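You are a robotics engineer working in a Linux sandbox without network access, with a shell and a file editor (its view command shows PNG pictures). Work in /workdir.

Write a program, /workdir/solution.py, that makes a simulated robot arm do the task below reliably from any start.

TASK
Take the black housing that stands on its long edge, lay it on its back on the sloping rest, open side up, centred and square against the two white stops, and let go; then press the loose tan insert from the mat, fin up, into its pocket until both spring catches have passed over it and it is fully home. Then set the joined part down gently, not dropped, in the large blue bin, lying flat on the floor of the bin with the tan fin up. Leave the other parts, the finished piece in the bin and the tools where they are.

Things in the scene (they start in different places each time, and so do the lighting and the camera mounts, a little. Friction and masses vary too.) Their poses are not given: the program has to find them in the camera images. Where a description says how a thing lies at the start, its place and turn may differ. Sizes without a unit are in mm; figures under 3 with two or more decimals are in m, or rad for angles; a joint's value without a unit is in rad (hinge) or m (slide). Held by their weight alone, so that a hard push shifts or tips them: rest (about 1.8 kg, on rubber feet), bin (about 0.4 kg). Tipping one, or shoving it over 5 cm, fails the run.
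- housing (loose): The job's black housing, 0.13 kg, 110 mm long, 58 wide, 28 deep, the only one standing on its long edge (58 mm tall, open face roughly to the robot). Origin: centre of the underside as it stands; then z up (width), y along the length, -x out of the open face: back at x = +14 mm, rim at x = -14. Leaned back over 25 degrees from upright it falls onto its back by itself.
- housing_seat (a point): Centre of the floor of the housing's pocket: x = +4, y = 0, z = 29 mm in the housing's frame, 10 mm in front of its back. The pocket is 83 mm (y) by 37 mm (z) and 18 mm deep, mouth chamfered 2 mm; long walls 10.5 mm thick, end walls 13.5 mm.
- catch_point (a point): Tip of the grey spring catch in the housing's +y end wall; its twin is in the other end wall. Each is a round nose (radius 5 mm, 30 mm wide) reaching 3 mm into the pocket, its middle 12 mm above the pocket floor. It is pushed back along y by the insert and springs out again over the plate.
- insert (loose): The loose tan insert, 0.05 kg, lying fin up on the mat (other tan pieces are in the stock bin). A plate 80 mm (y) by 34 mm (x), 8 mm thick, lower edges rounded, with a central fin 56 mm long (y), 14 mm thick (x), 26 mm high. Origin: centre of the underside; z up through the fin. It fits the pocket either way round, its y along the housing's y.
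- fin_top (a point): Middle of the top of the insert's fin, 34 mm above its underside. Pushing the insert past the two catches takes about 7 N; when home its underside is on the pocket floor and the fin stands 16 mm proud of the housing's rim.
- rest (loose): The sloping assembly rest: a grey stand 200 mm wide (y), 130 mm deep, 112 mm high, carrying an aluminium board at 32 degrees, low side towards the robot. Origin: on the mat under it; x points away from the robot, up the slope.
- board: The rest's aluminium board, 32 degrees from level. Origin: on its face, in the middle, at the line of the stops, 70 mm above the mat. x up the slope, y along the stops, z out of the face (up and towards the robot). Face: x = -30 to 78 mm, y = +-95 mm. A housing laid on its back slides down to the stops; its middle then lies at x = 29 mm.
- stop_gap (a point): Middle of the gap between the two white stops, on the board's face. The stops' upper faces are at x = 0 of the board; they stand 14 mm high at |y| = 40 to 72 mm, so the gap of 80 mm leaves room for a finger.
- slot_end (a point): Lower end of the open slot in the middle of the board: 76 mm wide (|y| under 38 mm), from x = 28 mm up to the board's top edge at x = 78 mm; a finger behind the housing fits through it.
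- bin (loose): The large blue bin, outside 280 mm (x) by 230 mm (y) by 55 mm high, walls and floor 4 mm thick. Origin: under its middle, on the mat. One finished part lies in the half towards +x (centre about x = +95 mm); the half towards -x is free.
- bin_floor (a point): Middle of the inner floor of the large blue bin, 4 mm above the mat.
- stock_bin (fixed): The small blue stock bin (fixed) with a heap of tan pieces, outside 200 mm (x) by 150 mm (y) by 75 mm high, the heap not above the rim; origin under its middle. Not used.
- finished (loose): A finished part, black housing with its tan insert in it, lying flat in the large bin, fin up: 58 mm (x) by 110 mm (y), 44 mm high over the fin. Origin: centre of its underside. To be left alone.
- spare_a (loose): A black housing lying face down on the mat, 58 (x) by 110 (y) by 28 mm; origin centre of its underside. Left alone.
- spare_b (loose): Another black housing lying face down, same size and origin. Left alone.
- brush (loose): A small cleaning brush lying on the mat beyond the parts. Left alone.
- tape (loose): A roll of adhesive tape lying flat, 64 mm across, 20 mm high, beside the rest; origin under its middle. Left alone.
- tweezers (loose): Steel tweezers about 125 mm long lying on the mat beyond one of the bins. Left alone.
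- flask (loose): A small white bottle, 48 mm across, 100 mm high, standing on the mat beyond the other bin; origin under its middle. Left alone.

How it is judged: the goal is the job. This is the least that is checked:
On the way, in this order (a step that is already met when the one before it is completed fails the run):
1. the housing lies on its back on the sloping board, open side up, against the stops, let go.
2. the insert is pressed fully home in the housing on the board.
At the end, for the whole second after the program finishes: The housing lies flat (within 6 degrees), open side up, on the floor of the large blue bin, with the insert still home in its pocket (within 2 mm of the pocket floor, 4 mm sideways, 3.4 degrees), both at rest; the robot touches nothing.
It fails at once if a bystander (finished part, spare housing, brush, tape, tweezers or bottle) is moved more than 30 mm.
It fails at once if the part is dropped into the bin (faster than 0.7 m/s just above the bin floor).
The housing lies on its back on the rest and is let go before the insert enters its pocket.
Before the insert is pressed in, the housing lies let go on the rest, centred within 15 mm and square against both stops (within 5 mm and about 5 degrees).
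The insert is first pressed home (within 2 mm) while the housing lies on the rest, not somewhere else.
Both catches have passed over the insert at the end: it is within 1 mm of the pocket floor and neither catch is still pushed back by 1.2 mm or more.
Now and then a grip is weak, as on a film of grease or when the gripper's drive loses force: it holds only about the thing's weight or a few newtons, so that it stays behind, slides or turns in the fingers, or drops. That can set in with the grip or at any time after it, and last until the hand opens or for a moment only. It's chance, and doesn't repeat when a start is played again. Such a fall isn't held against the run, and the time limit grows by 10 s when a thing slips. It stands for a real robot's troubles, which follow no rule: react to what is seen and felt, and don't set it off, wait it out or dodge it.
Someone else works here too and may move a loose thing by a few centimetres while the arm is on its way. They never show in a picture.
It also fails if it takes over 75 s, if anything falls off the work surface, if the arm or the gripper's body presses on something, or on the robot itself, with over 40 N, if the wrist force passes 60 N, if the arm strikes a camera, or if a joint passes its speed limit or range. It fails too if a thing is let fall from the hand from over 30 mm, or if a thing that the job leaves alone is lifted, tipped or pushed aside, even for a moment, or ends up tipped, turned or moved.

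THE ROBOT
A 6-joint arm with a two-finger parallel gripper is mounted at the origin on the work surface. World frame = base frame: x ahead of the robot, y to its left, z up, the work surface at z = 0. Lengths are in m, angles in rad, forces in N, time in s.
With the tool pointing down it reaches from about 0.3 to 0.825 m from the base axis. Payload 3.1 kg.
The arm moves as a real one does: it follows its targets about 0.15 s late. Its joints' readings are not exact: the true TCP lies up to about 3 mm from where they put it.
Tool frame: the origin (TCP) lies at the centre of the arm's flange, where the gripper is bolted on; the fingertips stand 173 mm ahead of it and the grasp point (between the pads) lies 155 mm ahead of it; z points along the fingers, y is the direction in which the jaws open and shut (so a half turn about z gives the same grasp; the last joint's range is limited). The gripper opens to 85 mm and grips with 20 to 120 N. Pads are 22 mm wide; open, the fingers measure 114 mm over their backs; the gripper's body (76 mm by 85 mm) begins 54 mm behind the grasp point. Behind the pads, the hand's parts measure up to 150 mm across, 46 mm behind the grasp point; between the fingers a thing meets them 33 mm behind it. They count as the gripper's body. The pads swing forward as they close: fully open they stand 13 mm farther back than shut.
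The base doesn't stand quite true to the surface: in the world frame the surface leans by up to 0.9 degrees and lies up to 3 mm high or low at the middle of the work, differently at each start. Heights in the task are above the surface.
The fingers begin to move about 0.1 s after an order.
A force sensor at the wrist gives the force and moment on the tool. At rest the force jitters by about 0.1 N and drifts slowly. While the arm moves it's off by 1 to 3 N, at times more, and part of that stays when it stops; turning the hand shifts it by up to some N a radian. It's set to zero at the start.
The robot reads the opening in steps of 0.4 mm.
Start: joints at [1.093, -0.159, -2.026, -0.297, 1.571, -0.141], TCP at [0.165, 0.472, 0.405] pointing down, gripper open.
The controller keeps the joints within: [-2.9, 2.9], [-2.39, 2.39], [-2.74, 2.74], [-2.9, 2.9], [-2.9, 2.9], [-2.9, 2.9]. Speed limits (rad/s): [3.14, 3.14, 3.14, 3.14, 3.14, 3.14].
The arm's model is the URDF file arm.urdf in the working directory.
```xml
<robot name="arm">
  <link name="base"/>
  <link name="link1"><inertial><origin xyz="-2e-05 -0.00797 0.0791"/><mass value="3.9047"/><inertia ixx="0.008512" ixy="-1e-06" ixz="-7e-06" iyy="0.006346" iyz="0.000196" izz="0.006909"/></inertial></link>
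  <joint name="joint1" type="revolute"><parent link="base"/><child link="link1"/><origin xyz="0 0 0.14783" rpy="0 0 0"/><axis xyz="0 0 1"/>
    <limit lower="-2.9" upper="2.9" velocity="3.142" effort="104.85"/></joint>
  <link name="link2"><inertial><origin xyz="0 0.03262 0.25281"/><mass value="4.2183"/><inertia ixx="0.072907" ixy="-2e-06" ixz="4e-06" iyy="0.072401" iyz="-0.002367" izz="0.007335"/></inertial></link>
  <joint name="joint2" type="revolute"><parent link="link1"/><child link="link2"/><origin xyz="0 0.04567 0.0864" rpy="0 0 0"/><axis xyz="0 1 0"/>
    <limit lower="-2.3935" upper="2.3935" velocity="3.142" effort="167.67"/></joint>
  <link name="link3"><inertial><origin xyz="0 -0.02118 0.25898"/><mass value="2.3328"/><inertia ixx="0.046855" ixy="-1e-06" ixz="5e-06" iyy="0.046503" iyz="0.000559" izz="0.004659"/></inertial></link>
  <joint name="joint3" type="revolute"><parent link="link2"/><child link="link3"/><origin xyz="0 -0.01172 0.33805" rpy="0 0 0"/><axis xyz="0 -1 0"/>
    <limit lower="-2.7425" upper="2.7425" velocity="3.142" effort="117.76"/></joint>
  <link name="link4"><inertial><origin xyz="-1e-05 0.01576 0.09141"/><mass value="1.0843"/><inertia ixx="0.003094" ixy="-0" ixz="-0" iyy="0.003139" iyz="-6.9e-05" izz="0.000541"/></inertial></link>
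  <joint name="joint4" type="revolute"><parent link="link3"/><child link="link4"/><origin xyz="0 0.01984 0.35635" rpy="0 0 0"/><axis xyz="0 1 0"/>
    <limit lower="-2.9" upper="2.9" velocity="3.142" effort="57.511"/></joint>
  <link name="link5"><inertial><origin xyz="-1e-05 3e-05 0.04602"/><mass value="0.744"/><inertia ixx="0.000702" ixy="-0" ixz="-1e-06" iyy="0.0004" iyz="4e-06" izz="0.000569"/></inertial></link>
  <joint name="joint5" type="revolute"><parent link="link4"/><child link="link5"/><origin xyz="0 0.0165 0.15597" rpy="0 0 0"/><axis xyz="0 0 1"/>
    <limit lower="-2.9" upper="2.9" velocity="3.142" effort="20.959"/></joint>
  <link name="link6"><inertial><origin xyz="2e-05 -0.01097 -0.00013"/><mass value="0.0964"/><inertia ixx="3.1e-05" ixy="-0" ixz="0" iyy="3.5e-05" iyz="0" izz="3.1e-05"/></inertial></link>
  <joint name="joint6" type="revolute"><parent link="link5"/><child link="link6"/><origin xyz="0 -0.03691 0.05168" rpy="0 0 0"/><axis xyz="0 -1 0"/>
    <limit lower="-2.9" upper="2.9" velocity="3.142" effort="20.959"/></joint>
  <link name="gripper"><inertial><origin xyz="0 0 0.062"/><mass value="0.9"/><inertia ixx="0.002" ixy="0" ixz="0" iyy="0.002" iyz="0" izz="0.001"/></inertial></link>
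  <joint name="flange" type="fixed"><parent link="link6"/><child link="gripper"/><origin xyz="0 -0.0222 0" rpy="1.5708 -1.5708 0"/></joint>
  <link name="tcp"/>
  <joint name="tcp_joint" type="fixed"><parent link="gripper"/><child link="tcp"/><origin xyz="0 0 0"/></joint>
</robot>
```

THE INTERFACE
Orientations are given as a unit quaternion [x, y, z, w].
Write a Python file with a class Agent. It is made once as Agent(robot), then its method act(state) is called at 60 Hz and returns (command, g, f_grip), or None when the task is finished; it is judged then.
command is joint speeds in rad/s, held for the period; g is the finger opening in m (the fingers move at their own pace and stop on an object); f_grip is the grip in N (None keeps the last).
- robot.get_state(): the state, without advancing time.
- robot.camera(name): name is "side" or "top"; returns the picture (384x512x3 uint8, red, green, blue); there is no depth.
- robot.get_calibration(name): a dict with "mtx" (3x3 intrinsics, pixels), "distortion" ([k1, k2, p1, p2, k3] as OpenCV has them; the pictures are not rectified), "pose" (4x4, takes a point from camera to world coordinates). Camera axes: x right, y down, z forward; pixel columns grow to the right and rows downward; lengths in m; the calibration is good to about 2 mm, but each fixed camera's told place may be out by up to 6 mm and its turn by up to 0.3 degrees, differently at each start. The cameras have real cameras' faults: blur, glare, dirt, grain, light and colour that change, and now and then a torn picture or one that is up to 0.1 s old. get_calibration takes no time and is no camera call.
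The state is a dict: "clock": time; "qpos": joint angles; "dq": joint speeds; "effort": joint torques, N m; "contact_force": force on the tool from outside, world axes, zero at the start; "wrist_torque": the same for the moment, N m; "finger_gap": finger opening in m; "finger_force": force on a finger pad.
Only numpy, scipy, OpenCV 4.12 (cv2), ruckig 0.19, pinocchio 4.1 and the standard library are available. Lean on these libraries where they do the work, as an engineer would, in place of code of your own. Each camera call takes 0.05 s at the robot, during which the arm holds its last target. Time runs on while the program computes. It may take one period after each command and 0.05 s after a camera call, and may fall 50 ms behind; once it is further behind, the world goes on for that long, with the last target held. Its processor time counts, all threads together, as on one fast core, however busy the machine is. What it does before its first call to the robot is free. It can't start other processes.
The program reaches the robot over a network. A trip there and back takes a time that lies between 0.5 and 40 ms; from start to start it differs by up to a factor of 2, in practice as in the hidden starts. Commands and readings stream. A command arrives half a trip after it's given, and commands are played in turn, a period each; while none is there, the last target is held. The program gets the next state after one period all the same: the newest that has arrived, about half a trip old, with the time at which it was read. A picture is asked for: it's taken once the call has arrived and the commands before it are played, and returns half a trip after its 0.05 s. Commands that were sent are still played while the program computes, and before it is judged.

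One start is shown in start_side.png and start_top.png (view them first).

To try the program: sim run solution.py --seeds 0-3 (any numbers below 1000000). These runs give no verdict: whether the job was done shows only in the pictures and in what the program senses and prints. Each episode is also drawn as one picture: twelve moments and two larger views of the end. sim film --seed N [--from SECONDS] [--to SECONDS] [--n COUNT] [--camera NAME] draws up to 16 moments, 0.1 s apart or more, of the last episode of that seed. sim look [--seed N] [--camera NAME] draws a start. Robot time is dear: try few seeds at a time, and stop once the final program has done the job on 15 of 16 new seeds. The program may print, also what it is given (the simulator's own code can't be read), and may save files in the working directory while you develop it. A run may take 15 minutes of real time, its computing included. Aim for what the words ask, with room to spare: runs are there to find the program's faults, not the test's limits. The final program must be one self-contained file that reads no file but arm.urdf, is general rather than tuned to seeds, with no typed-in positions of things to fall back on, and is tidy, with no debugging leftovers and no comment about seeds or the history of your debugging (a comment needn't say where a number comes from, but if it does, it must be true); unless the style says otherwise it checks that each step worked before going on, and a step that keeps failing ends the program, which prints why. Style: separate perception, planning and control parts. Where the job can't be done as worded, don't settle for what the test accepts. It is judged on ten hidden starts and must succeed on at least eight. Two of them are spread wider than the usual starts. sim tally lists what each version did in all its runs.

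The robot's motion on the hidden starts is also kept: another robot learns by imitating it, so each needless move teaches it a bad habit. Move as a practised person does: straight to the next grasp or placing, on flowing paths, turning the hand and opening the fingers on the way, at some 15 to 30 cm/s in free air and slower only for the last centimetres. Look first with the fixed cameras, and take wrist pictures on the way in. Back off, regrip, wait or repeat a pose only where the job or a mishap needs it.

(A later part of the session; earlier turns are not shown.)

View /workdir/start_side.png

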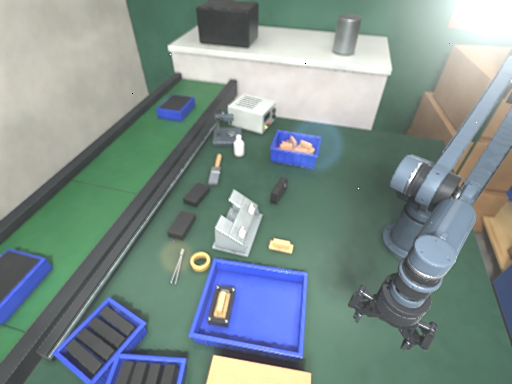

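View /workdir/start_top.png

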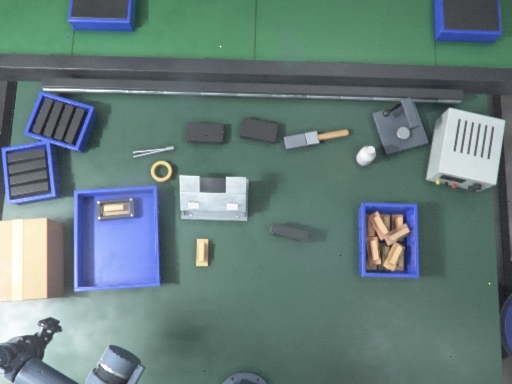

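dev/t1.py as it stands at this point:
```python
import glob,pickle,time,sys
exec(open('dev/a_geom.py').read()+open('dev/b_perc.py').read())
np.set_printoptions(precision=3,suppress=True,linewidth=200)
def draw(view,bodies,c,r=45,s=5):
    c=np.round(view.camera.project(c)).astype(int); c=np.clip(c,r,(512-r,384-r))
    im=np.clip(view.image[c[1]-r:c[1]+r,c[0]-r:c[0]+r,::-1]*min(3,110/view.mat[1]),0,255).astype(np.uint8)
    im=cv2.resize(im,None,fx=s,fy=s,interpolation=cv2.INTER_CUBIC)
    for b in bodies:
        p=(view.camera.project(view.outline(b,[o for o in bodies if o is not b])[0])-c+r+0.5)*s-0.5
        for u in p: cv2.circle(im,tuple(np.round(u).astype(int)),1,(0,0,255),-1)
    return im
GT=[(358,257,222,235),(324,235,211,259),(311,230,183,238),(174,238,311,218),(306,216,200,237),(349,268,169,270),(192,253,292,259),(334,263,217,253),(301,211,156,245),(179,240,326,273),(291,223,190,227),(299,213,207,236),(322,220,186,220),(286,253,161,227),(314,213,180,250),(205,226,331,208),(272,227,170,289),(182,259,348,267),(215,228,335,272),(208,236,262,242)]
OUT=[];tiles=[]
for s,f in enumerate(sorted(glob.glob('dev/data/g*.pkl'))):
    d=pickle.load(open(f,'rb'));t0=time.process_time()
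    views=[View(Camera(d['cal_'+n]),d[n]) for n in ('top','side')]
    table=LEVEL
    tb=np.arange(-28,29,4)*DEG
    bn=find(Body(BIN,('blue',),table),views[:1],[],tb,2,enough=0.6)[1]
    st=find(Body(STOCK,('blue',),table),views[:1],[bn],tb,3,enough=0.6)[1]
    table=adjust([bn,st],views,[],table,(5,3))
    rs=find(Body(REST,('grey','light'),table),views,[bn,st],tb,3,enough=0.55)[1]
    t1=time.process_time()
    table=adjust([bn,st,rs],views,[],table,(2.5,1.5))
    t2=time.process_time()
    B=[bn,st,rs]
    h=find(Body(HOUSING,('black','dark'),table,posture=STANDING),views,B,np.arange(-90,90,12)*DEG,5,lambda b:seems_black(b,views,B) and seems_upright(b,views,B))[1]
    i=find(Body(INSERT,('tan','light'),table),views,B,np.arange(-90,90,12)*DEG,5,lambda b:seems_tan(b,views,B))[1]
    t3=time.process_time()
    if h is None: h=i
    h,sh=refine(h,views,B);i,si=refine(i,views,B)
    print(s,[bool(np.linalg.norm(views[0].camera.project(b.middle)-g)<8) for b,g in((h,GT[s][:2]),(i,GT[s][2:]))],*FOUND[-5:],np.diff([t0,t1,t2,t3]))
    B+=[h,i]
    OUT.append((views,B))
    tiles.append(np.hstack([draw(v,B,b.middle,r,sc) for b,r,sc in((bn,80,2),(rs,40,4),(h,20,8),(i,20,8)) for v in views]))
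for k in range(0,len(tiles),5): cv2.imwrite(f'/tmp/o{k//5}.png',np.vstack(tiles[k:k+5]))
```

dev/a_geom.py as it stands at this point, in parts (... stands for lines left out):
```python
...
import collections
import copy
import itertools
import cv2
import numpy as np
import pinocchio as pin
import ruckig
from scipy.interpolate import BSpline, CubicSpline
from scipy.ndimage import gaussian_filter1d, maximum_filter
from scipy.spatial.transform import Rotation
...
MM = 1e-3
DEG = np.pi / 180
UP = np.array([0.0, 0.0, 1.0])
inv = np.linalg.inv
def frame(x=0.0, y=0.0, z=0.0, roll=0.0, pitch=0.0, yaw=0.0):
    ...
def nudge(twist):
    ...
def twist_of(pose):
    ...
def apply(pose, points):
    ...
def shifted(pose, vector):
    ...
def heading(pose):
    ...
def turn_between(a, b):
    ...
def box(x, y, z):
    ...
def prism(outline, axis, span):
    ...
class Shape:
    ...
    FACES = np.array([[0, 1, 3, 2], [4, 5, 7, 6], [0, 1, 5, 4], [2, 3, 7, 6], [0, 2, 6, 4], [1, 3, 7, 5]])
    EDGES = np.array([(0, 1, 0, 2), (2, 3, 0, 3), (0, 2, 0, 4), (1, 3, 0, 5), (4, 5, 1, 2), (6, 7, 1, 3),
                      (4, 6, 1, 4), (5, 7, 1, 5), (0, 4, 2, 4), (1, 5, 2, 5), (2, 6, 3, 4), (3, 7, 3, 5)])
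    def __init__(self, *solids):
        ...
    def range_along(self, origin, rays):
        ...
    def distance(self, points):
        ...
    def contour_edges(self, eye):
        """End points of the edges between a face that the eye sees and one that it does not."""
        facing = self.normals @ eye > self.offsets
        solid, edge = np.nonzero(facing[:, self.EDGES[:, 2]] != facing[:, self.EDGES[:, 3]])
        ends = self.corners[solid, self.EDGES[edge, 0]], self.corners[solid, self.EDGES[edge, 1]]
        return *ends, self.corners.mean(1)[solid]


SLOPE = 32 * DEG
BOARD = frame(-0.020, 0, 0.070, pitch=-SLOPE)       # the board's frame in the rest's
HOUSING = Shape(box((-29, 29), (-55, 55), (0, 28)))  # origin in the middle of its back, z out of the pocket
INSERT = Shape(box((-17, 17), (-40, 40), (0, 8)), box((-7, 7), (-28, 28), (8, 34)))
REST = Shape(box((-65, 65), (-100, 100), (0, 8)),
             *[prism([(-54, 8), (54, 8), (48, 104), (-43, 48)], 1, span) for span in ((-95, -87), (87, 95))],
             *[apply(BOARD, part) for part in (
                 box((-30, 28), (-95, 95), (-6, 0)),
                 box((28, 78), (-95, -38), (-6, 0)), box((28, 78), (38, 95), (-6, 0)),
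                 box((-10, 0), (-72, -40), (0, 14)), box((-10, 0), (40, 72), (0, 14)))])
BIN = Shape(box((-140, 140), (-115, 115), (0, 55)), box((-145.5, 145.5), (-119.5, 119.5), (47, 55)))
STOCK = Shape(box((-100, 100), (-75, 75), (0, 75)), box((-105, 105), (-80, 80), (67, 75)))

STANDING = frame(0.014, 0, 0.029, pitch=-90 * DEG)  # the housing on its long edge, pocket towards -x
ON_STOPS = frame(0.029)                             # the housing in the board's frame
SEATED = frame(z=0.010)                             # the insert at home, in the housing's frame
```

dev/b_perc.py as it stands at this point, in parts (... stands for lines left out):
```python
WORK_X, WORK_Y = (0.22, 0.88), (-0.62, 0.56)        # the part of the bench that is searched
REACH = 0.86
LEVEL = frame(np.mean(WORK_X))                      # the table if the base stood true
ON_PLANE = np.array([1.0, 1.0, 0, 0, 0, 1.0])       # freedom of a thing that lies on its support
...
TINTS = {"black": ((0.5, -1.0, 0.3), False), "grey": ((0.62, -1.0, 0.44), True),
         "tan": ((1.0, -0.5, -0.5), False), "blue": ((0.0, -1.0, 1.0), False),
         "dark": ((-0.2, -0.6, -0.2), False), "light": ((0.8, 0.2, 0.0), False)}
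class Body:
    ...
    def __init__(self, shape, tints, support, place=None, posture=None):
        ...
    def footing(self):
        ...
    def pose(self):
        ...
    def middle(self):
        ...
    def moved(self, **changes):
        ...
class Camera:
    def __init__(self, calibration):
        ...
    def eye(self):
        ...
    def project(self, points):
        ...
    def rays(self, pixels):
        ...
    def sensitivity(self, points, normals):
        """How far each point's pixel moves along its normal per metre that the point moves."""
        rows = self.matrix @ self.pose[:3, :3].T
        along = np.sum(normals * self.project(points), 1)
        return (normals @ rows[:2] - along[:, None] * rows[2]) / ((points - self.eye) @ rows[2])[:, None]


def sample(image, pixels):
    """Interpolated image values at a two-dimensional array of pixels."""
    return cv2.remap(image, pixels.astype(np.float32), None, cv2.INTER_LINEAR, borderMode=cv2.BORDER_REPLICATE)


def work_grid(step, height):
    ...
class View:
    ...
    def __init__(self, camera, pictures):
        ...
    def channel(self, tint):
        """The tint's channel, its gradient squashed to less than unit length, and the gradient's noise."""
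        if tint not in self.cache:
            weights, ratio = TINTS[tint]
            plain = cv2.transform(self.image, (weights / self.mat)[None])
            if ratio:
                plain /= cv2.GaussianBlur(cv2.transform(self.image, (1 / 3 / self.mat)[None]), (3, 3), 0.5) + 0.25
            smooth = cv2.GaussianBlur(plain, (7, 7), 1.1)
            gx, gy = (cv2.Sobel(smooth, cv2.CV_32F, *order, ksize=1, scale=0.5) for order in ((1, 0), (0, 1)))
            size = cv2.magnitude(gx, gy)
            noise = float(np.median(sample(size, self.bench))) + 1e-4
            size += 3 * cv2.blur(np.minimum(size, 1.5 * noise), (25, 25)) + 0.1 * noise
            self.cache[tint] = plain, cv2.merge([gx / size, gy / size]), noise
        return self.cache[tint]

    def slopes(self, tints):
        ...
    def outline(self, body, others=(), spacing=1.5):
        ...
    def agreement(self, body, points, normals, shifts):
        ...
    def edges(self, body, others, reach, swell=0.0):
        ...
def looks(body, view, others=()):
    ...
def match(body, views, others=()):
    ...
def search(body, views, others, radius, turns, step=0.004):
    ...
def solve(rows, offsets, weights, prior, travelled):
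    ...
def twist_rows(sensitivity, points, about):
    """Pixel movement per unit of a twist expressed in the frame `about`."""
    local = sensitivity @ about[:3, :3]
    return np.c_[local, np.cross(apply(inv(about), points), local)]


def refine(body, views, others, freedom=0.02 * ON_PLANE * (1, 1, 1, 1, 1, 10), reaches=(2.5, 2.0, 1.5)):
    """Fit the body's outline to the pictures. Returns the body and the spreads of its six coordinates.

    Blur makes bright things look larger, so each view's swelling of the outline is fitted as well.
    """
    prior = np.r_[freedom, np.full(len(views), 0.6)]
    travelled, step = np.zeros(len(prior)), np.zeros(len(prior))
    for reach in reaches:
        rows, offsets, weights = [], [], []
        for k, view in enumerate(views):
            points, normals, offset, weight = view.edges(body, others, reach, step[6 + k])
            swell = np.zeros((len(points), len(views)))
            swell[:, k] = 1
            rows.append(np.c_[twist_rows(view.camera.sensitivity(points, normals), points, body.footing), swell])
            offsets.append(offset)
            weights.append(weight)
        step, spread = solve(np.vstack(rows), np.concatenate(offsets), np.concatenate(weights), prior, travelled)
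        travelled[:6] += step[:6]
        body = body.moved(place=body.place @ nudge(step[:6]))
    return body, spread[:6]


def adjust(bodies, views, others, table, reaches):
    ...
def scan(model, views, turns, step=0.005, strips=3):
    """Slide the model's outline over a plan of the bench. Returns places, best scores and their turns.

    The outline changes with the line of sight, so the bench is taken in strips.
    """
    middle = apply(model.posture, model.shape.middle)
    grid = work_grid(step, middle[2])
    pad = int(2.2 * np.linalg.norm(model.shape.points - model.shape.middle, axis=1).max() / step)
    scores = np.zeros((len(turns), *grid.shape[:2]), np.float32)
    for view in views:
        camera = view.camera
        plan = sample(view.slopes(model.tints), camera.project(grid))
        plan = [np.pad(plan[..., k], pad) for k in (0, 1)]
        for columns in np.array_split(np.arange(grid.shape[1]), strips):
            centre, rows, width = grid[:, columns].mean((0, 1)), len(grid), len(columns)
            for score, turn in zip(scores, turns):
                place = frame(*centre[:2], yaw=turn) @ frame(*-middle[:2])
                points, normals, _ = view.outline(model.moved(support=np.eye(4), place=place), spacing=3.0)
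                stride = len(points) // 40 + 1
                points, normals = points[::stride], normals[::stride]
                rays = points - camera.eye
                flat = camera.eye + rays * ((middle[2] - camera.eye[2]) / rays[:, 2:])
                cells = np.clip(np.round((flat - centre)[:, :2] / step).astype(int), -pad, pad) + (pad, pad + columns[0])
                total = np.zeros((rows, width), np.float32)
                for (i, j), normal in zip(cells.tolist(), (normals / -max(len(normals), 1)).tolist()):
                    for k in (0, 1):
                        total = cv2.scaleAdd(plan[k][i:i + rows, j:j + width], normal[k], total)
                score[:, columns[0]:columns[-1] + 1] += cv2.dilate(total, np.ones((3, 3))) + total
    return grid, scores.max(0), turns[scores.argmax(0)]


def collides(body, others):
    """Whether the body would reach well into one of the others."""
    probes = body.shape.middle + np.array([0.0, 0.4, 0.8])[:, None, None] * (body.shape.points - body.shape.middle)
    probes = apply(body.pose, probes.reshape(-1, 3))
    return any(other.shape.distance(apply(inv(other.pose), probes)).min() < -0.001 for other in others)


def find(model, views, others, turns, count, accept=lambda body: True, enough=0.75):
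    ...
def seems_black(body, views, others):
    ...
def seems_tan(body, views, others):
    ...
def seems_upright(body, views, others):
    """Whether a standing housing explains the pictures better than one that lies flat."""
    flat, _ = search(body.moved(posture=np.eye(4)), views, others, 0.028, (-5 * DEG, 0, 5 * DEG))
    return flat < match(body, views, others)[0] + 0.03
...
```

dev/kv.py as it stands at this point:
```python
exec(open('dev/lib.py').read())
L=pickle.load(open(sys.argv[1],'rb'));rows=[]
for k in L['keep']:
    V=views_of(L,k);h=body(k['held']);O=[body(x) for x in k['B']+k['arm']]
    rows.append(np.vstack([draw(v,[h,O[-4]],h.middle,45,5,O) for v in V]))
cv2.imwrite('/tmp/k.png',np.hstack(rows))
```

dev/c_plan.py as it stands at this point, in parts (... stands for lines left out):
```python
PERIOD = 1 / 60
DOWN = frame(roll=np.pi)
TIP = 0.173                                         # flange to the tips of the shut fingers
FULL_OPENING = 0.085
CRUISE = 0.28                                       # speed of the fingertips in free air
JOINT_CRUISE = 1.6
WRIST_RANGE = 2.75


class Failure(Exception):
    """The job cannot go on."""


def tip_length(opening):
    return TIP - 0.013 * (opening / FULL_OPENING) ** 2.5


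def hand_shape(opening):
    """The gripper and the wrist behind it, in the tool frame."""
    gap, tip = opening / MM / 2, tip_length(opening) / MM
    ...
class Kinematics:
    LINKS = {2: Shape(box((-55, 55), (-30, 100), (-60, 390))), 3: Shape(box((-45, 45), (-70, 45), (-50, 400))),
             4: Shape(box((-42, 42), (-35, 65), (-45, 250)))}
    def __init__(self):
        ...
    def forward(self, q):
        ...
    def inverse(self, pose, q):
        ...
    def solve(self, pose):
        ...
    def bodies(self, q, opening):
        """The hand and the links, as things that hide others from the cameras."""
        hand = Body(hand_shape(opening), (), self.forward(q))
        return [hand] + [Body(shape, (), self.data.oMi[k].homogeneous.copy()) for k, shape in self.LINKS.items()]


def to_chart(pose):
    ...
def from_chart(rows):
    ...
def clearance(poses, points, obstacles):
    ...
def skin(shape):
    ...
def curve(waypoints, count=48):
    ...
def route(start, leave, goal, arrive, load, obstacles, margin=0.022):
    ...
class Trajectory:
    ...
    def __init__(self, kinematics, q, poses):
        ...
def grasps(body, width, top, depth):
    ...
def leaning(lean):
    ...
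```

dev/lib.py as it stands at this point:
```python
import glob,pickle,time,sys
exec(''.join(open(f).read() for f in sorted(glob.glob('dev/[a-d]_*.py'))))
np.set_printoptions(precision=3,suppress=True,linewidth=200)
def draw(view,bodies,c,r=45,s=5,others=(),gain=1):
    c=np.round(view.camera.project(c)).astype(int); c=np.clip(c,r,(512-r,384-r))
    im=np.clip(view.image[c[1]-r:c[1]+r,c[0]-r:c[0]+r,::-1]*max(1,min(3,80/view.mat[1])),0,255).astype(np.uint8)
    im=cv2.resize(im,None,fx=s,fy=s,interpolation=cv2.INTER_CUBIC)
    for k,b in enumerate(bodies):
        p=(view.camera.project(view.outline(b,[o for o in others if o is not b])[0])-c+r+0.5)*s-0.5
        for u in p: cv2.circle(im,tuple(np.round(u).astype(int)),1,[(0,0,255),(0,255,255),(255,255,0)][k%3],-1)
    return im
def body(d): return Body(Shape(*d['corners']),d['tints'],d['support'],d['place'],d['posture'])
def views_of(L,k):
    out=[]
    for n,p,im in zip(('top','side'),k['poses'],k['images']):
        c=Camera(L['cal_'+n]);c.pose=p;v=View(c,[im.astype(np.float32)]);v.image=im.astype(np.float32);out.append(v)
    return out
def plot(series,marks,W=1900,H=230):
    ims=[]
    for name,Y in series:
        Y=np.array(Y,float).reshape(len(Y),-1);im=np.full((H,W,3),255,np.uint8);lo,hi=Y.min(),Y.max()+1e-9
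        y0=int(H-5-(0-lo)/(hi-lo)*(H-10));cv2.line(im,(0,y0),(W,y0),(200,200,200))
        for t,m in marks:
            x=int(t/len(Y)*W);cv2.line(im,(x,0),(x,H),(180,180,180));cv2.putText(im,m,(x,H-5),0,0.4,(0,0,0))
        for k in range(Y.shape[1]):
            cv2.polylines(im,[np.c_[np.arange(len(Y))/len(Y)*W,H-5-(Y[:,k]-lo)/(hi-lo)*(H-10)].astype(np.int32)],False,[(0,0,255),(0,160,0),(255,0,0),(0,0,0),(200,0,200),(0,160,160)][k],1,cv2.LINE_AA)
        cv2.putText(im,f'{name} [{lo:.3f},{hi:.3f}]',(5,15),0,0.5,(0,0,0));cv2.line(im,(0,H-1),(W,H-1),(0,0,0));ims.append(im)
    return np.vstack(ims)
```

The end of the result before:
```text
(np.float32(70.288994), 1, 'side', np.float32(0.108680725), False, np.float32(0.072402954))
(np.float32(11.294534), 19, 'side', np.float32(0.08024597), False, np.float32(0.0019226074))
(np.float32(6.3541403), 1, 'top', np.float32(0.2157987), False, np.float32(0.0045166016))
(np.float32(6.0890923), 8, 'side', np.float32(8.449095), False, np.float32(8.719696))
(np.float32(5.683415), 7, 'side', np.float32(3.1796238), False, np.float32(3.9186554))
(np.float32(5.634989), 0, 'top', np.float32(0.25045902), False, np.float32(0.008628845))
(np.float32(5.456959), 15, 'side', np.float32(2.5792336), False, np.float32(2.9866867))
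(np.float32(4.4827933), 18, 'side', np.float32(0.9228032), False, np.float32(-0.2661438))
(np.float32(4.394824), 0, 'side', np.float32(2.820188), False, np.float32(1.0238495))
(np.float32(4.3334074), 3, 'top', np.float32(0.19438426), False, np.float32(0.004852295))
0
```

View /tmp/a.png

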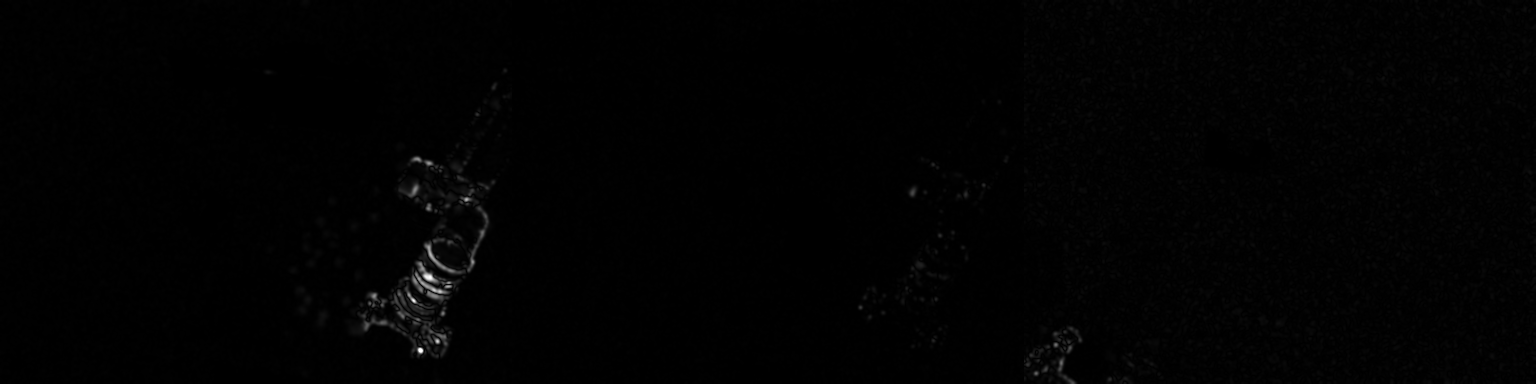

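```bash
cd /workdir; python - <<'E'
s=open('dev/a_geom.py').read()
s=s[:s.index('SLOPE =')]+'''SLOPE = 32 * DEG
BOARD = frame(-0.020, 0, 0.070, pitch=-SLOPE)        # the board's frame in the rest's
HOUSING = Shape(box((-29, 29), (-55, 55), (0, 28)))  # origin in the middle of its back, z out of the pocket
INSERT = Shape(box((-17, 17), (-40, 40), (0, 8)), box((-7, 7), (-28, 28), (8, 34)))
REST = Shape(box((-65, 65), (-100, 100), (0, 8)),
             *[prism([(-54, 8), (54, 8), (48, 104), (-43, 48)], 1, span) for span in ((-95, -87), (87, 95))],
             *[apply(BOARD, part) for part in (
                 box((-30, 28), (-95, 95), (-6, 0)),
                 box((28, 78), (-95, -38), (-6, 0)), box((28, 78), (38, 95), (-6, 0)),
                 box((-10, 0), (-72, -40), (0, 14)), box((-10, 0), (40, 72), (0, 14)))])
BIN = Shape(box((-140, 140), (-115, 115), (0, 55)), box((-145.5, 145.5), (-119.5, 119.5), (47, 55)))
BIN_WALLS = Shape(*[box(span, (-120, 120), (0, 55)) for span in ((-146, -136), (136, 146))],
                  *[box((-146, 146), span, (0, 55)) for span in ((-120, -111), (111, 120))])
STOCK = Shape(box((-100, 100), (-75, 75), (0, 75)), box((-105, 105), (-80, 80), (67, 75)))

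FLAT = np.eye(4)
STANDING = frame(0.014, 0, 0.029, pitch=-90 * DEG)   # the housing on its long edge, pocket towards -x
HALF_TURN = frame(yaw=np.pi)
ON_STOPS = frame(0.029)                              # the housing in the board's frame
SEATED = frame(z=0.010)                              # the insert at home, in the housing's frame
RIM_HEIGHT = 0.018                                   # of the housing's rim above the pocket floor
BIN_FLOOR = frame(z=0.004)
BIN_PLACE = frame(-0.047)                            # on the bin's floor, clear of the finished part


class Body:
    """A thing with a known shape. It lies at `place` on a `support` plane, in a `posture`."""

    def __init__(self, shape, support, place=FLAT, posture=FLAT, tints=()):
        self.shape, self.support, self.place, self.posture, self.tints = shape, support, place, posture, tints

    @property
    def footing(self):
        return self.support @ self.place

    @property
    def pose(self):
        return self.support @ self.place @ self.posture

    @property
    def middle(self):
        return apply(self.pose, self.shape.middle)

    def distance(self, points):
        return self.shape.distance(apply(inv(self.pose), points))

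    def but(self, **changes):
        other = copy.copy(self)
        vars(other).update(changes)
        return other


class Failure(Exception):
    """The job cannot go on."""


class Mishap(Exception):
    """A step went wrong; the scene has to be looked at anew."""
'''
open('dev/a_geom.py','w').write(s)
E
cat > dev/b_perc.py <<'E'


# ------------------------------------------------------------------------------------------------
# Perception
# ------------------------------------------------------------------------------------------------
WORK_X, WORK_Y, REACH = (0.2, 0.86), (-0.62, 0.56), 0.84    # the part of the bench that is searched
LEVEL = frame(np.mean(WORK_X))                              # the table, if the base stood true to it
ON_SUPPORT = np.array([0.02, 0.02, 0, 0, 0, 0.2])           # how freely a fit may shift and turn a thing
HALF_CIRCLE = np.arange(-90, 90, 12) * DEG
NEARLY_SQUARE = np.arange(-32, 33, 4) * DEG

# Channels in which a thing is brighter than its surroundings: weights on red, green and blue, each
# divided by the mat's, and whether to divide by the brightness, which takes shadows out.
TINTS = {"black": ((0.5, -1.0, 0.3), False), "grey": ((0.62, -1.0, 0.44), True),
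         "tan": ((1.0, -0.5, -0.5), False), "blue": ((0.0, -1.0, 1.0), False),
         "dark": ((-0.2, -0.6, -0.2), False), "light": ((0.8, 0.2, 0.0), False),
         "unblue": ((0.0, 0.0, -1.0), False)}
ON_MAT, ON_METAL, IN_BIN, TAN = ("black", "grey"), ("dark",), ("unblue",), ("tan", "light")


class Camera:
    def __init__(self, calibration):
        self.matrix = np.array(calibration["mtx"], float)
        self.pose = self.told = np.array(calibration["pose"], float)
        self.maps = cv2.initUndistortRectifyMap(self.matrix, np.array(calibration["distortion"], float),
                                                None, self.matrix, (512, 384), cv2.CV_32FC1)

    @property
    def eye(self):
        return self.pose[:3, 3]

    def project(self, points):
        image = (points - self.eye) @ (self.pose[:3, :3] @ self.matrix.T)
        return image[..., :2] / image[..., 2:]

    def rays(self, pixels):
        return np.c_[pixels, np.ones(len(pixels))] @ (self.pose[:3, :3] @ inv(self.matrix)).T

    def sensitivity(self, points, normals):
        """How far each point's pixel moves along its normal per metre that the point moves."""
        rows = self.matrix @ self.pose[:3, :3].T
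        along = np.sum(normals * self.project(points), 1)
        return (normals @ rows[:2] - along[:, None] * rows[2]) / ((points - self.eye) @ rows[2])[:, None]

    def depth_to(self, bodies, pixels):
        """The depth at which each pixel's ray first meets one of the bodies (inf if it misses them)."""
        rays, depth = self.rays(pixels), np.full(len(pixels), np.inf)
        for body in bodies:
            back = inv(body.pose)
            depth = np.minimum(depth, body.shape.range_along(apply(back, self.eye), rays @ back[:3, :3].T))
        return depth

    def hidden(self, points, bodies, pixels=None):
        depth = self.depth_to(bodies, self.project(points) if pixels is None else pixels)
        return depth < (points - self.eye) @ self.pose[:3, 2] - 0.003

    def outline(self, body, others=(), spacing=1.5):
        """Usable points of a body's silhouette: world points, outward image normals, edge numbers.

        The tan insert shows against anything behind it; other things only against their support.
        """
        pose = body.pose
        start, end, inside = (apply(pose, p) for p in body.shape.contour_edges(apply(inv(pose), self.eye)))
        a, b = self.project(start), self.project(end)
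        length = np.linalg.norm(b - a, axis=1) + 1e-9
        normals = (b - a)[:, ::-1] * (1, -1) / length[:, None]
        normals *= np.sign(np.sum(normals * (a - self.project(inside)), 1))[:, None]
        count = np.maximum((length - 1.5) / spacing + 0.5, 0).astype(int)
        edge = np.repeat(np.arange(len(count)), count)
        rank = np.arange(len(edge)) - np.repeat(np.cumsum(count) - count, count)
        share = 0.5 + (rank - (count[edge] - 1) / 2) * spacing / length[edge]
        points, normals = start[edge] + share[:, None] * (end - start)[edge], normals[edge]
        pixels = self.project(points)
        keep = np.all((pixels > 4) & (pixels < (507, 379)), 1)
        if len(body.shape.corners) > 1:
            keep &= np.isinf(self.depth_to([body], pixels + 0.7 * normals))
        points, normals, pixels, edge = points[keep], normals[keep], pixels[keep], edge[keep]
        if others:
            beside = np.r_[pixels + normals, pixels - normals]
            if body.tints == TAN:
                spoiled = self.hidden(np.r_[points, points], others, beside)
            else:
                spoiled = np.isfinite(self.depth_to(others, beside))
            keep = ~spoiled.reshape(2, -1).any(0)
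            points, normals, edge = points[keep], normals[keep], edge[keep]
        return points, normals, edge


def sample(image, pixels):
    """Interpolated image values at a two-dimensional array of pixels."""
    return cv2.remap(image, pixels.astype(np.float32), None, cv2.INTER_LINEAR, borderMode=cv2.BORDER_REPLICATE)


def work_grid(step, height):
    x, y = np.meshgrid(np.arange(*WORK_X, step), np.arange(*WORK_Y, step), indexing="ij")
    return np.stack([x, y, np.full_like(x, height)], -1)


class View:
    """One camera's rectified picture, with the colour channels that outlines are found in."""

    def __init__(self, camera, pictures):
        self.camera = camera
        self.image = cv2.remap(np.mean(pictures, 0, dtype=np.float32), *camera.maps, cv2.INTER_LINEAR,
                               borderMode=cv2.BORDER_REPLICATE)
        self.bench = camera.project(work_grid(0.02, 0.0))
        self.mat = np.median(sample(self.image, self.bench), (0, 1)) + 3
        self.cache = {}

    def channel(self, tint):
        """The tint's channel, its gradient squashed to less than unit length, and the gradient's noise."""
        if tint not in self.cache:
            weights, ratio = TINTS[tint]
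            plain = cv2.transform(self.image, (weights / self.mat)[None])
            if ratio:
                plain /= cv2.GaussianBlur(cv2.transform(self.image, (1 / 3 / self.mat)[None]), (3, 3), 0.5) + 0.25
            smooth = cv2.GaussianBlur(plain, (7, 7), 1.1)
            gx, gy = (cv2.Sobel(smooth, cv2.CV_32F, *order, ksize=1, scale=0.5) for order in ((1, 0), (0, 1)))
            size = cv2.magnitude(gx, gy)
            noise = float(np.median(sample(size, self.bench))) + 1e-4
            size += 3 * cv2.blur(np.minimum(size, 1.5 * noise), (25, 25)) + 0.1 * noise
            self.cache[tint] = plain, cv2.merge([gx / size, gy / size]), noise
        return self.cache[tint]

    def slopes(self, tints):
        if tints not in self.cache:
            self.cache[tints] = cv2.addWeighted(self.channel(tints[0])[1], 0.7, self.channel(tints[-1])[1], 0.3, 0)
        return self.cache[tints]

    def agreement(self, body, others, shifts, spacing):
        """For each shift of the body, how well the gradients agree with its outline, summed over the
        outline's points; and the number of those points."""
        points, normals, _ = self.camera.outline(body, others, spacing)
        if not len(points):
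            return np.zeros(len(shifts)), 0
        moves = self.camera.project(body.middle + shifts) - self.camera.project(body.middle)
        gradients = sample(self.slopes(body.tints), self.camera.project(points)[None] + moves[:, None])
        return -gradients.reshape(len(shifts), -1) @ normals.ravel().astype(np.float32), len(points)

    def edges(self, body, others, reach, swell=0.0):
        """Measure short pieces of the outline: their points, sensitivities, offsets in pixels and weights."""
        points, normals, edge = self.camera.outline(body, others, spacing=1.0)
        if not len(points):
            return points, points, np.zeros(0), np.zeros(0)
        _, first, group, count = np.unique(edge, return_index=True, return_inverse=True, return_counts=True)
        piece = (np.arange(len(edge)) - first[group]) * np.ceil(count / 10)[group] // count[group]
        _, first, count = np.unique(group * 100 + piece, return_index=True, return_counts=True)
        plain, _, noise = self.channel(body.tints[0])
        steps = np.arange(-reach - 2, reach + 2.01, 0.1)
        profile = sample(plain, self.camera.project(points)[:, None] + normals[:, None] * steps[:, None])
        profile = np.add.reduceat(profile, first) / count[:, None]
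        fall = -10 * gaussian_filter1d(profile, 7, axis=1, order=1, mode="nearest")
        crests = (fall == maximum_filter(fall, (1, 3))) & (abs(steps - swell) < reach + 0.7)
        peak = np.argmax(crests * fall * np.exp(-0.5 * ((steps - swell) / reach) ** 2), 1)
        strength = (crests * fall)[np.arange(len(peak)), peak] / noise
        good = strength > 1
        variance = 0.25 ** 2 + (0.3 ** 2 + (4 / strength[good]) ** 2) / count[good]
        points = (np.add.reduceat(points, first) / count[:, None])[good]
        return points, self.camera.sensitivity(points, normals[first][good]), steps[peak][good], variance ** -0.5

    def contrast(self, body, others):
        """The colour just inside the body's outline over that just outside it."""
        points, normals, _ = self.camera.outline(body, others)
        if len(points) < 10:
            return np.ones(3)
        across = normals[:, None] * np.array([-3.0, -2.0, 4.0, 6.0])[:, None]
        colours = sample(self.image, self.camera.project(points)[:, None] + across) + 5
        return np.median(colours[:, :2], (0, 1)) / np.median(colours[:, 2:], (0, 1))


def match(body, views, others):
    """How well the pictures show the body where it is thought to be, from about 0 to 1."""
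    sums, counts = zip(*[view.agreement(body, others, np.zeros((1, 3)), 1.5) for view in views])
    return float(sum(sums)[0]) / (sum(counts) + 5)


def in_sight(body, views, others):
    """The share of the body's outline that the others leave usable."""
    seen, whole = (sum(len(v.camera.outline(body, o, 2.5)[0]) for v in views) for o in (others, ()))
    return seen / (whole + 1e-9)


def search(body, views, others, radius, turns, step=0.004):
    """The body where it matches best among shifts and turns on its support."""
    line = np.arange(-round(radius / step), round(radius / step) + 1) * step
    grid = np.array([(x, y, 0.0) for x in line for y in line])
    best = -np.inf, body
    for turn in turns:
        trial = body.but(place=body.place @ frame(yaw=turn))
        sums, counts = zip(*[view.agreement(trial, others, grid @ body.support[:3, :3].T, 2.5) for view in views])
        scores = sum(sums) / (sum(counts) + 3)
        if scores.max() > best[0]:
            best = scores.max(), trial.but(place=shifted(trial.place, grid[scores.argmax()]))
    return best[1]


def robust_step(rows, offsets, weights, prior, travelled):
    """A robust least squares step for parameters with spreads `prior` that have moved by `travelled`."""
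    rows, offsets, weights = np.vstack(rows) * prior, np.concatenate(offsets), np.concatenate(weights)
    error = offsets
    for _ in range(5):
        trust = weights ** 2 / (1 + (error / 2) ** 2)
        step = np.linalg.solve(rows.T @ (rows * trust[:, None]) + np.eye(len(prior)),
                               rows.T @ (trust * offsets) - travelled / (prior + 1e-9))
        error = (offsets - rows @ step) * weights
    return step * prior


def twist_rows(sensitivity, points, about):
    """Pixel movement per unit of a twist expressed in the frame `about`."""
    local = sensitivity @ about[:3, :3]
    return np.c_[local, np.cross(apply(inv(about), points), local)]


def refine(body, views, others, freedom=ON_SUPPORT, reaches=(2.5, 2.0, 1.5)):
    """Fit the body's outline to the pictures.

    Blur makes bright things look larger, so each view's swelling of the outline is fitted as well.
    """
    prior = np.r_[freedom, np.full(len(views), 0.6)]
    travelled, step = np.zeros(len(prior)), np.zeros(len(prior))
    for reach in reaches:
        measured = []
        for k, view in enumerate(views):
            points, sensitivity, offsets, weights = view.edges(body, others, reach, step[6 + k])
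            swell = np.tile(np.eye(len(views))[k], (len(points), 1))
            measured.append((np.c_[twist_rows(sensitivity, points, body.footing), swell], offsets, weights))
        step = robust_step(*zip(*measured), prior, travelled)
        travelled[:6] += step[:6]
        body = body.but(place=body.place @ nudge(step[:6]))
    return body


def adjust(bodies, views, reaches):
    """Fit the cameras' poses, the table and the bodies on it together, changing them in place."""
    prior = np.r_[np.tile([0.003] * 3 + [0.15 * DEG] * 3, len(views)), [0, 0, 0.002, 0.4 * DEG, 0.4 * DEG, 0],
                  np.tile(np.r_[ON_SUPPORT, [0.5] * len(views)], len(bodies))]
    first, size, table = 6 * len(views) + 6, 6 + len(views), bodies[0].support
    travelled = np.zeros(len(prior))
    travelled[:first] = np.concatenate([twist_of(inv(v.camera.told) @ v.camera.pose) for v in views]
                                       + [twist_of(inv(LEVEL) @ table)])
    travelled[prior == 0] = 0
    for reach in reaches:
        measured = []
        for (i, body), (k, view) in itertools.product(enumerate(bodies), enumerate(views)):
            points, sensitivity, offsets, weights = view.edges(body, [b for b in bodies if b is not body], reach)
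            rows, at = np.zeros((len(points), len(prior))), first + i * size
            rows[:, 6 * k:6 * k + 6] = -twist_rows(sensitivity, points, view.camera.pose)
            rows[:, first - 6:first] = twist_rows(sensitivity, points, table)
            rows[:, at:at + 6] = twist_rows(sensitivity, points, body.footing)
            rows[:, at + 6 + k] = 1
            measured.append((rows, offsets, weights * min(1.0, 3 / np.sqrt(len(weights) + 1))))
        step = robust_step(*zip(*measured), prior, travelled)
        travelled[:first] += step[:first]
        table = table @ nudge(step[first - 6:first])
        for k, view in enumerate(views):
            view.camera.pose = view.camera.pose @ nudge(step[6 * k:6 * k + 6])
        for i, body in enumerate(bodies):
            body.support, body.place = table, body.place @ nudge(step[first + i * size:][:6])


def scan(model, views, turns, step=0.005, strips=3):
    """Slide the model's outline over a plan of the bench. Returns places, best scores and their turns.

    The outline changes with the line of sight, so the bench is taken in strips.
    """
    middle = apply(model.posture, model.shape.middle)
    grid = work_grid(step, middle[2])
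    pad = int(2.2 * np.linalg.norm(model.shape.points - model.shape.middle, axis=1).max() / step)
    scores = np.zeros((len(turns), *grid.shape[:2]), np.float32)
    for view in views:
        camera = view.camera
        plan = [np.pad(part, pad) for part in cv2.split(sample(view.slopes(model.tints), camera.project(grid)))]
        for columns in np.array_split(np.arange(grid.shape[1]), strips):
            centre, rows, width = grid[:, columns].mean((0, 1)), len(grid), len(columns)
            for score, turn in zip(scores, turns):
                trial = model.but(support=frame(*centre[:2], yaw=turn), place=frame(*-middle[:2]))
                points, normals, _ = camera.outline(trial, spacing=3.0)
                stride = len(points) // 40 + 1
                rays, normals = points[::stride] - camera.eye, normals[::stride]
                flat = camera.eye + rays * ((middle[2] - camera.eye[2]) / rays[:, 2:])
                cells = np.round((flat - centre)[:, :2] / step).astype(int).clip(-pad, pad) + (pad, pad + columns[0])
                total = np.zeros((rows, width), np.float32)
                for (i, j), normal in zip(cells.tolist(), (-normals / max(len(normals), 1)).tolist()):
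                    for part, weight in zip(plan, normal):
                        total = cv2.scaleAdd(part[i:i + rows, j:j + width], weight, total)
                score[:, columns[0]:columns[-1] + 1] += cv2.dilate(total, np.ones((3, 3))) + total
    return grid, scores.max(0), turns[scores.argmax(0)]


def collides(body, others):
    """Whether the body would reach well into one of the others."""
    shape = body.shape
    probes = np.vstack([shape.middle + share * (shape.points - shape.middle) for share in (0.0, 0.4, 0.8)])
    return any(other.distance(apply(body.pose, probes)).min() < -0.001 for other in others)


def find(model, views, others, turns, accept=lambda body: True, count=7, enough=0.7):
    """Search the whole bench for a body like the model. Returns the best score and its body."""
    grid, scores, best_turns = scan(model, views, turns)
    peaks = (scores == maximum_filter(scores, 9)) & (np.hypot(grid[..., 0], grid[..., 1]) < REACH)
    order = np.argsort(-scores[peaks])[:8 * count]
    middle = apply(model.posture, model.shape.middle)
    trials = (model.but(place=frame(x, y, yaw=yaw) @ frame(*-middle[:2]))
              for (x, y, _), yaw in zip(apply(inv(model.support), grid[peaks][order]), best_turns[peaks][order]))
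    best = 0.0, None
    for trial in itertools.islice((t for t in trials if not collides(t, others)), count):
        body = search(trial, views, others, 0.012, (turns[1] - turns[0]) * np.array([-0.6, 0, 0.6]), 0.003)
        body = refine(body, views, others, reaches=(2.0, 1.5))
        score = match(body, views, others) * np.sqrt(in_sight(body, views, others))
        if score > best[0] and accept(body):
            best = score, body
        if best[0] > enough:
            break
    return best


def seems_black(body, views, others):
    red, green, blue = np.array([view.contrast(body, others) for view in views]).T
    return np.all(blue < 1.3 * red + 0.1) and green.min() < 1.1 and (red / green).max() > 1.03


def seems_tan(body, views, others):
    red, _, blue = np.array([view.contrast(body, others) for view in views]).T
    return (red / blue).max() > 1.12 and red.max() > 1.15


def seems_upright(body, views, others):
    """Whether a standing housing explains the pictures better than one that lies flat."""
    flat = search(body.but(posture=FLAT), views, others, 0.028, (-5 * DEG, 0, 5 * DEG))
    return match(flat, views, others) < match(body, views, others) + 0.03


def facing_robot(body):
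    """The body, or its half-turned double, whichever has its x pointing away from the robot."""
    x, y, _ = body.middle
    away = np.cos(heading(body.footing) - np.arctan2(y, x) / 2) > 0
    return body if away else body.but(place=body.place @ HALF_TURN)


class Scene:
    """What is known of the things on the bench, kept up to date from the fixed cameras."""

    def __init__(self, robot, arm):
        self.robot, self.arm = robot, arm
        self.cameras = {name: Camera(robot.get_calibration(name)) for name in ("top", "side")}
        self.views, self.first_views, self.arm_bodies, self.tool = [], [], [], None
        self.bin = self.stock = self.rest = self.housing = self.insert = None

    @property
    def table(self):
        return self.stock.support

    @property
    def board(self):
        return self.rest.pose @ BOARD

    @property
    def bin_floor(self):
        return self.bin.pose @ BIN_FLOOR

    @property
    def fixtures(self):
        return [self.bin, self.stock, self.rest]

    def look(self, shots=1):
        pictures = {name: [] for name in self.cameras}
        for name in list(self.cameras) * shots:
            pictures[name].append(self.robot.camera(name))
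        self.arm_bodies = self.arm.bodies(self.robot.get_state())
        self.tool = self.arm_bodies[0].pose
        self.views = [View(camera, pictures[name]) for name, camera in self.cameras.items()]

    def clutter(self, body):
        """The things that may spoil a body's outline; what it lies on is its background."""
        backdrop = {ON_METAL: self.rest, IN_BIN: self.bin}.get(body.tints)
        things = [f for f in self.fixtures if f.shape is not body.shape and f is not backdrop]
        if body.shape is REST and self.housing and self.housing.tints == ON_METAL:
            things.append(self.housing)
        return things + self.arm_bodies

    def score(self, body):
        return match(body, self.views, self.clutter(body))

    def survey(self):
        """Find everything, and bring the two cameras to agree. Returns what is missing, if anything."""
        self.look(3)
        views = self.first_views = self.views
        self.housing = None
        score, self.bin = find(Body(BIN, LEVEL, tints=("blue",)), views[:1], [], NEARLY_SQUARE, count=3)
        if score < 0.4:
            return "large bin"
        score, self.stock = find(Body(STOCK, LEVEL, tints=("blue",)), views[:1], [self.bin], NEARLY_SQUARE, count=3)
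        if score < 0.4:
            return "stock bin"
        adjust([self.bin, self.stock], views, (5, 3))
        score, self.rest = find(Body(REST, self.table, tints=("grey", "light")), views, [self.bin, self.stock],
                                NEARLY_SQUARE, count=3, enough=0.55)
        if score < 0.3:
            return "rest"
        adjust(self.fixtures, views, (2.5, 1.5))
        others = self.fixtures
        score, housing = find(Body(HOUSING, self.table, posture=STANDING, tints=ON_MAT), views, others, HALF_CIRCLE,
                              lambda b: seems_black(b, views, others) and seems_upright(b, views, others), enough=0.58)
        if score < 0.25:
            return "standing housing"
        score, self.insert = find(Body(INSERT, self.table, tints=TAN), views, others, HALF_CIRCLE,
                                  lambda b: seems_tan(b, views, others))
        if score < 0.35:
            return "insert"
        self.housing = facing_robot(housing)
        adjust(self.fixtures + [self.insert, self.housing], views, (2.0, 1.5))
        return None

    def track(self, body, least=0.3):
        """The body itself if it is still in place or hidden, a moved copy if it has moved, None if it is gone."""
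        others = self.clutter(body)
        if in_sight(body, self.views, others) < 0.15:
            return body
        score = self.score(body)
        if score > 0.62:
            return body
        moved = search(body, self.views, others, 0.07, np.arange(-30, 31, 6) * DEG)
        moved = refine(moved, self.views, others)
        far = np.linalg.norm(moved.middle - body.middle) > 0.007 or turn_between(moved.pose, body.pose) > 7 * DEG
        if far and self.score(moved) > max(1.25 * score, score + 0.1, least) and not collides(moved, others[:2]):
            return moved
        return body if max(score, self.score(moved) * (not far)) > 0.6 * least else None

    def track_fixture(self, name):
        """Follow the rest or the bin, with the housing if that lies on it. Returns whether it has moved."""
        old = getattr(self, name)
        new = self.track(old) or old
        if new is old:
            return False
        setattr(self, name, new)
        if self.housing.tints == {"rest": ON_METAL, "bin": IN_BIN}[name]:
            self.housing = self.housing.but(support=new.pose @ inv(old.pose) @ self.housing.support)
        return True

    def fit_on_board(self, others=()):
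        """Measure the housing that should lie on the board. Returns whether it is seen there."""
        housing = self.housing
        others = self.clutter(housing) + list(others)
        if in_sight(housing, self.views, others) < 0.15:
            return True
        housing = refine(search(housing, self.views, others, 0.03, np.arange(-12, 13, 4) * DEG, 0.003),
                         self.views, others)
        if match(housing, self.views, others) < 0.3:
            return False
        x, y = housing.place[:2, 3]
        if x < ON_STOPS[0, 3] + 0.004 and abs(heading(housing.place)) < 4 * DEG:
            housing = housing.but(place=frame(0, y) @ ON_STOPS)
        self.housing = housing
        return True

    def fit_in_hand(self, held, others=()):
        """Measure a held body, whose support is the plane between the pads. None if it is not seen."""
        held = held.but(support=self.tool @ held.support)
        others = self.arm_bodies + list(others)
        fitted = refine(held, self.views, others, np.array([0.005, 0.004, 0.004, 0.005, 0.005, 0.03]), (3, 2, 1.5, 1.5))
        score = match(fitted, self.views, others)
        if score < 0.6:
            slid = search(held, self.views, others, 0.021, np.arange(-40, 41, 5) * DEG, 0.003)
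            slid = refine(slid, self.views, others, np.array([0.004, 0.004, 0.004, 0.005, 0.005, 0.05]))
            if match(slid, self.views, others) > score + 0.12:
                fitted, score = slid, match(slid, self.views, others)
        return fitted.but(support=inv(self.tool) @ fitted.support) if score > 0.25 else None
E
cat > dev/t1.py <<'E'
exec(open('dev/lib.py').read())
GT=[(358,257,222,235),(324,235,211,259),(311,230,183,238),(174,238,311,218),(306,216,200,237),(349,268,169,270),(192,253,292,259),(334,263,217,253),(301,211,156,245),(179,240,326,273),(291,223,190,227),(299,213,207,236),(322,220,186,220),(286,253,161,227),(314,213,180,250),(205,226,331,208),(272,227,170,289),(182,259,348,267),(215,228,335,272),(208,236,262,242)]
class R:
    def __init__(s,d): s.d=d;s.k=0
    def get_calibration(s,n): return s.d['cal_'+n]
    def camera(s,n): s.k+=1;return s.d[n][s.k//2%len(s.d[n])]
    def get_state(s): return s.d['state']
class A:
    K=Kinematics()
    def bodies(s,st): return s.K.bodies(st['qpos'],0.085)
_find=find;LOG=[]
def find(model,views,others,turns,accept=lambda b:True,**k):
    r=_find(model,views,others,turns,accept,**k);LOG.append(round(r[0],2))
    if model.shape in (HOUSING,INSERT):
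        r2=_find(model,views,others,turns,lambda b:accept(b) and np.linalg.norm(b.middle-r[1].middle)>0.03,count=7,enough=2);LOG.append((round(float(r2[0]),2),))
    LOG[:]=[x if isinstance(x,tuple) else float(x) for x in LOG]
    return r
def one(a):
    s,f=a;d=pickle.load(open(f,'rb'))
    if 'pics' in d:
        for n in ('top','side'): d[n]=[p for t,m,p in d['pics'][:6] if m==n]
        d['state']=d['t'][0]
    LOG.clear();S=Scene(R(d),A());m=S.survey()
    if m: return (s,f,m,list(LOG)),None
    V=S.views;B=S.fixtures+[S.housing,S.insert]
    ok=[bool(np.linalg.norm(V[0].camera.project(b.middle)-g)<8) for b,g in((S.housing,GT[s][:2]),(S.insert,GT[s][2:]))] if s<20 else f
    return (s,ok,list(LOG),S.table[2]*1000,*[np.round((refine(S.insert,[v],B[:3]).middle-S.insert.middle)[:2]*1000,1) for v in V]),np.hstack([draw(v,[b],b.middle,r,sc,B) for b,r,sc in((S.rest,40,3),(S.housing,24,5),(S.insert,20,6)) for v in V])
from multiprocessing import Pool
F=list(enumerate(sorted(glob.glob('dev/data/g*.pkl'))+sorted(glob.glob('dev/runs/*.pkl'))*(len(sys.argv)>1)))
tiles=[]
for o,t in Pool(4).map(one,F):
    print(*o);tiles.append(t)
pickle.dump(tiles,open('/tmp/tiles.pkl','wb'))
E
sed -i 's/view.outline(b/view.camera.outline(b/; s/Body(Shape(\*d\[.corners.\]),d\[.tints.\],d\[.support.\],d\[.place.\],d\[.posture.\])/Body(Shape(*d["corners"]),d["support"],d["place"],d["posture"],d["tints"])/' dev/lib.py
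python - <<'E'
s=open('dev/c_plan.py').read()
s=s.replace("Body(hand_shape(opening), (), ","Body(hand_shape(opening), ").replace("Body(shape, (), ","Body(shape, ").replace('''class Failure(Exception):
    """The job cannot go on."""


''','')
open('dev/c_plan.py','w').write(s)
E
OMP_NUM_THREADS=1 python dev/t1.py
```

```text
0 dev/data/g1799219505552332739.pkl standing housing [0.93, 0.92, 0.81, 0.0, (0.0,)]
1 [True, True] [0.93, 0.92, 0.76, 0.65, (0.43,), 0.85, (0.67,)] [ -1.86   12.595 999.919   0.611] [ 0.3 -0.4] [-0.8  0.9]
2 [True, True] [0.83, 0.8, 0.73, 0.62, (0.44,), 0.77, (0.44,)] [  2.388  10.434 999.943   1.018] [-0.3 -0.5] [0.2 0.8]
3 [True, True] [0.94, 0.91, 0.81, 0.59, (0.35,), 0.79, (0.66,)] [  5.268  -0.139 999.986  -0.086] [-0.3 -0. ] [ 0.8 -0.4]
4 [True, True] [0.94, 0.92, 0.64, 0.59, (0.31,), 0.75, (0.59,)] [ -6.148   0.122 999.981   0.371] [ 0.2 -0.1] [-0.3  0.4]
5 [True, True] [0.92, 0.87, 0.75, 0.6, (0.28,), 0.82, (0.56,)] [ 11.158   0.18  999.938   0.47 ] [ 0.7 -0.2] [-1.   0.4]
6 [True, True] [0.92, 0.89, 0.76, 0.68, (0.45,), 0.81, (0.62,)] [ -1.3     6.716 999.977   1.63 ] [0.1 0.3] [-0.4 -2.5]
7 [True, True] [0.94, 0.93, 0.8, 0.68, (0.38,), 0.79, (0.61,)] [  5.905   3.605 999.976   0.768] [-0.8 -0.1] [ 2.5 -1.8]
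8 [True, True] [0.81, 0.71, 0.71, 0.44, (0.34,), 0.78, (0.55,)] [ -3.066  -1.052 999.995   1.548] [-0.2 -0.2] [0.2 0.2]
9 [True, True] [0.67, 0.74, 0.7, 0.44, (0.36,), 0.73, (0.53,)] [ -7.626   0.03  999.971  -0.394] [0.5 0.3] [-0.5 -1.2]
10 [True, True] [0.91, 0.91, 0.77, 0.64, (0.44,), 0.82, (0.51,)] [ -7.852  10.513 999.914   1.069] [-0.3 -0.7] [0.7 1.5]
11 [True, True] [0.91, 0.86, 0.64, 0.51, (0.47,), 0.74, (0.46,)] [  7.056  -6.204 999.956   1.812] [ 0.1 -0.1] [-0.2  0.1]
12 [True, True] [0.86, 0.84, 0.56, 0.41, (0.32,), 0.75, (0.0,)] [  8.877   9.961 999.911   1.838] [-0.1  0.2] [0.  0.2]
13 [True, True] [0.8, 0.73, 0.68, 0.54, (0.28,), 0.71, (0.57,)] [ -0.961   3.69  999.993   0.78 ] [ 0.4 -0.1] [-0.5  0.2]
14 [True, True] [0.91, 0.89, 0.64, 0.51, (0.31,), 0.84, (0.46,)] [  9.619  -0.936 999.953   1.556] [ 0.3 -0.1] [-0.3  0.1]
15 [True, True] [0.91, 0.89, 0.54, 0.59, (0.44,), 0.75, (0.45,)] [  4.832   8.61  999.951   0.401] [0.  0.1] [-0.2 -1.6]
16 [True, True] [0.82, 0.76, 0.61, 0.46, (0.26,), 0.59, (0.49,)] [  6.477   0.624 999.979   1.369] [-0.1 -0.1] [0.3 0.4]
17 [True, True] [0.94, 0.93, 0.79, 0.54, (0.42,), 0.78, (0.57,)] [  4.15    2.05  999.989   2.936] [-0.1  0.1] [ 0.4 -0.8]
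18 [True, True] [0.92, 0.9, 0.76, 0.61, (0.46,), 0.79, (0.64,)] [ 13.417   4.64  999.899   1.482] [0.1 0.1] [-0.1 -0.4]
19 [True, True] [0.93, 0.92, 0.67, 0.54, (0.44,), 0.63, (0.59,)] [ 12.853  17.831 999.758   1.88 ] [-0.2  0.1] [-7.6  6.7]
```

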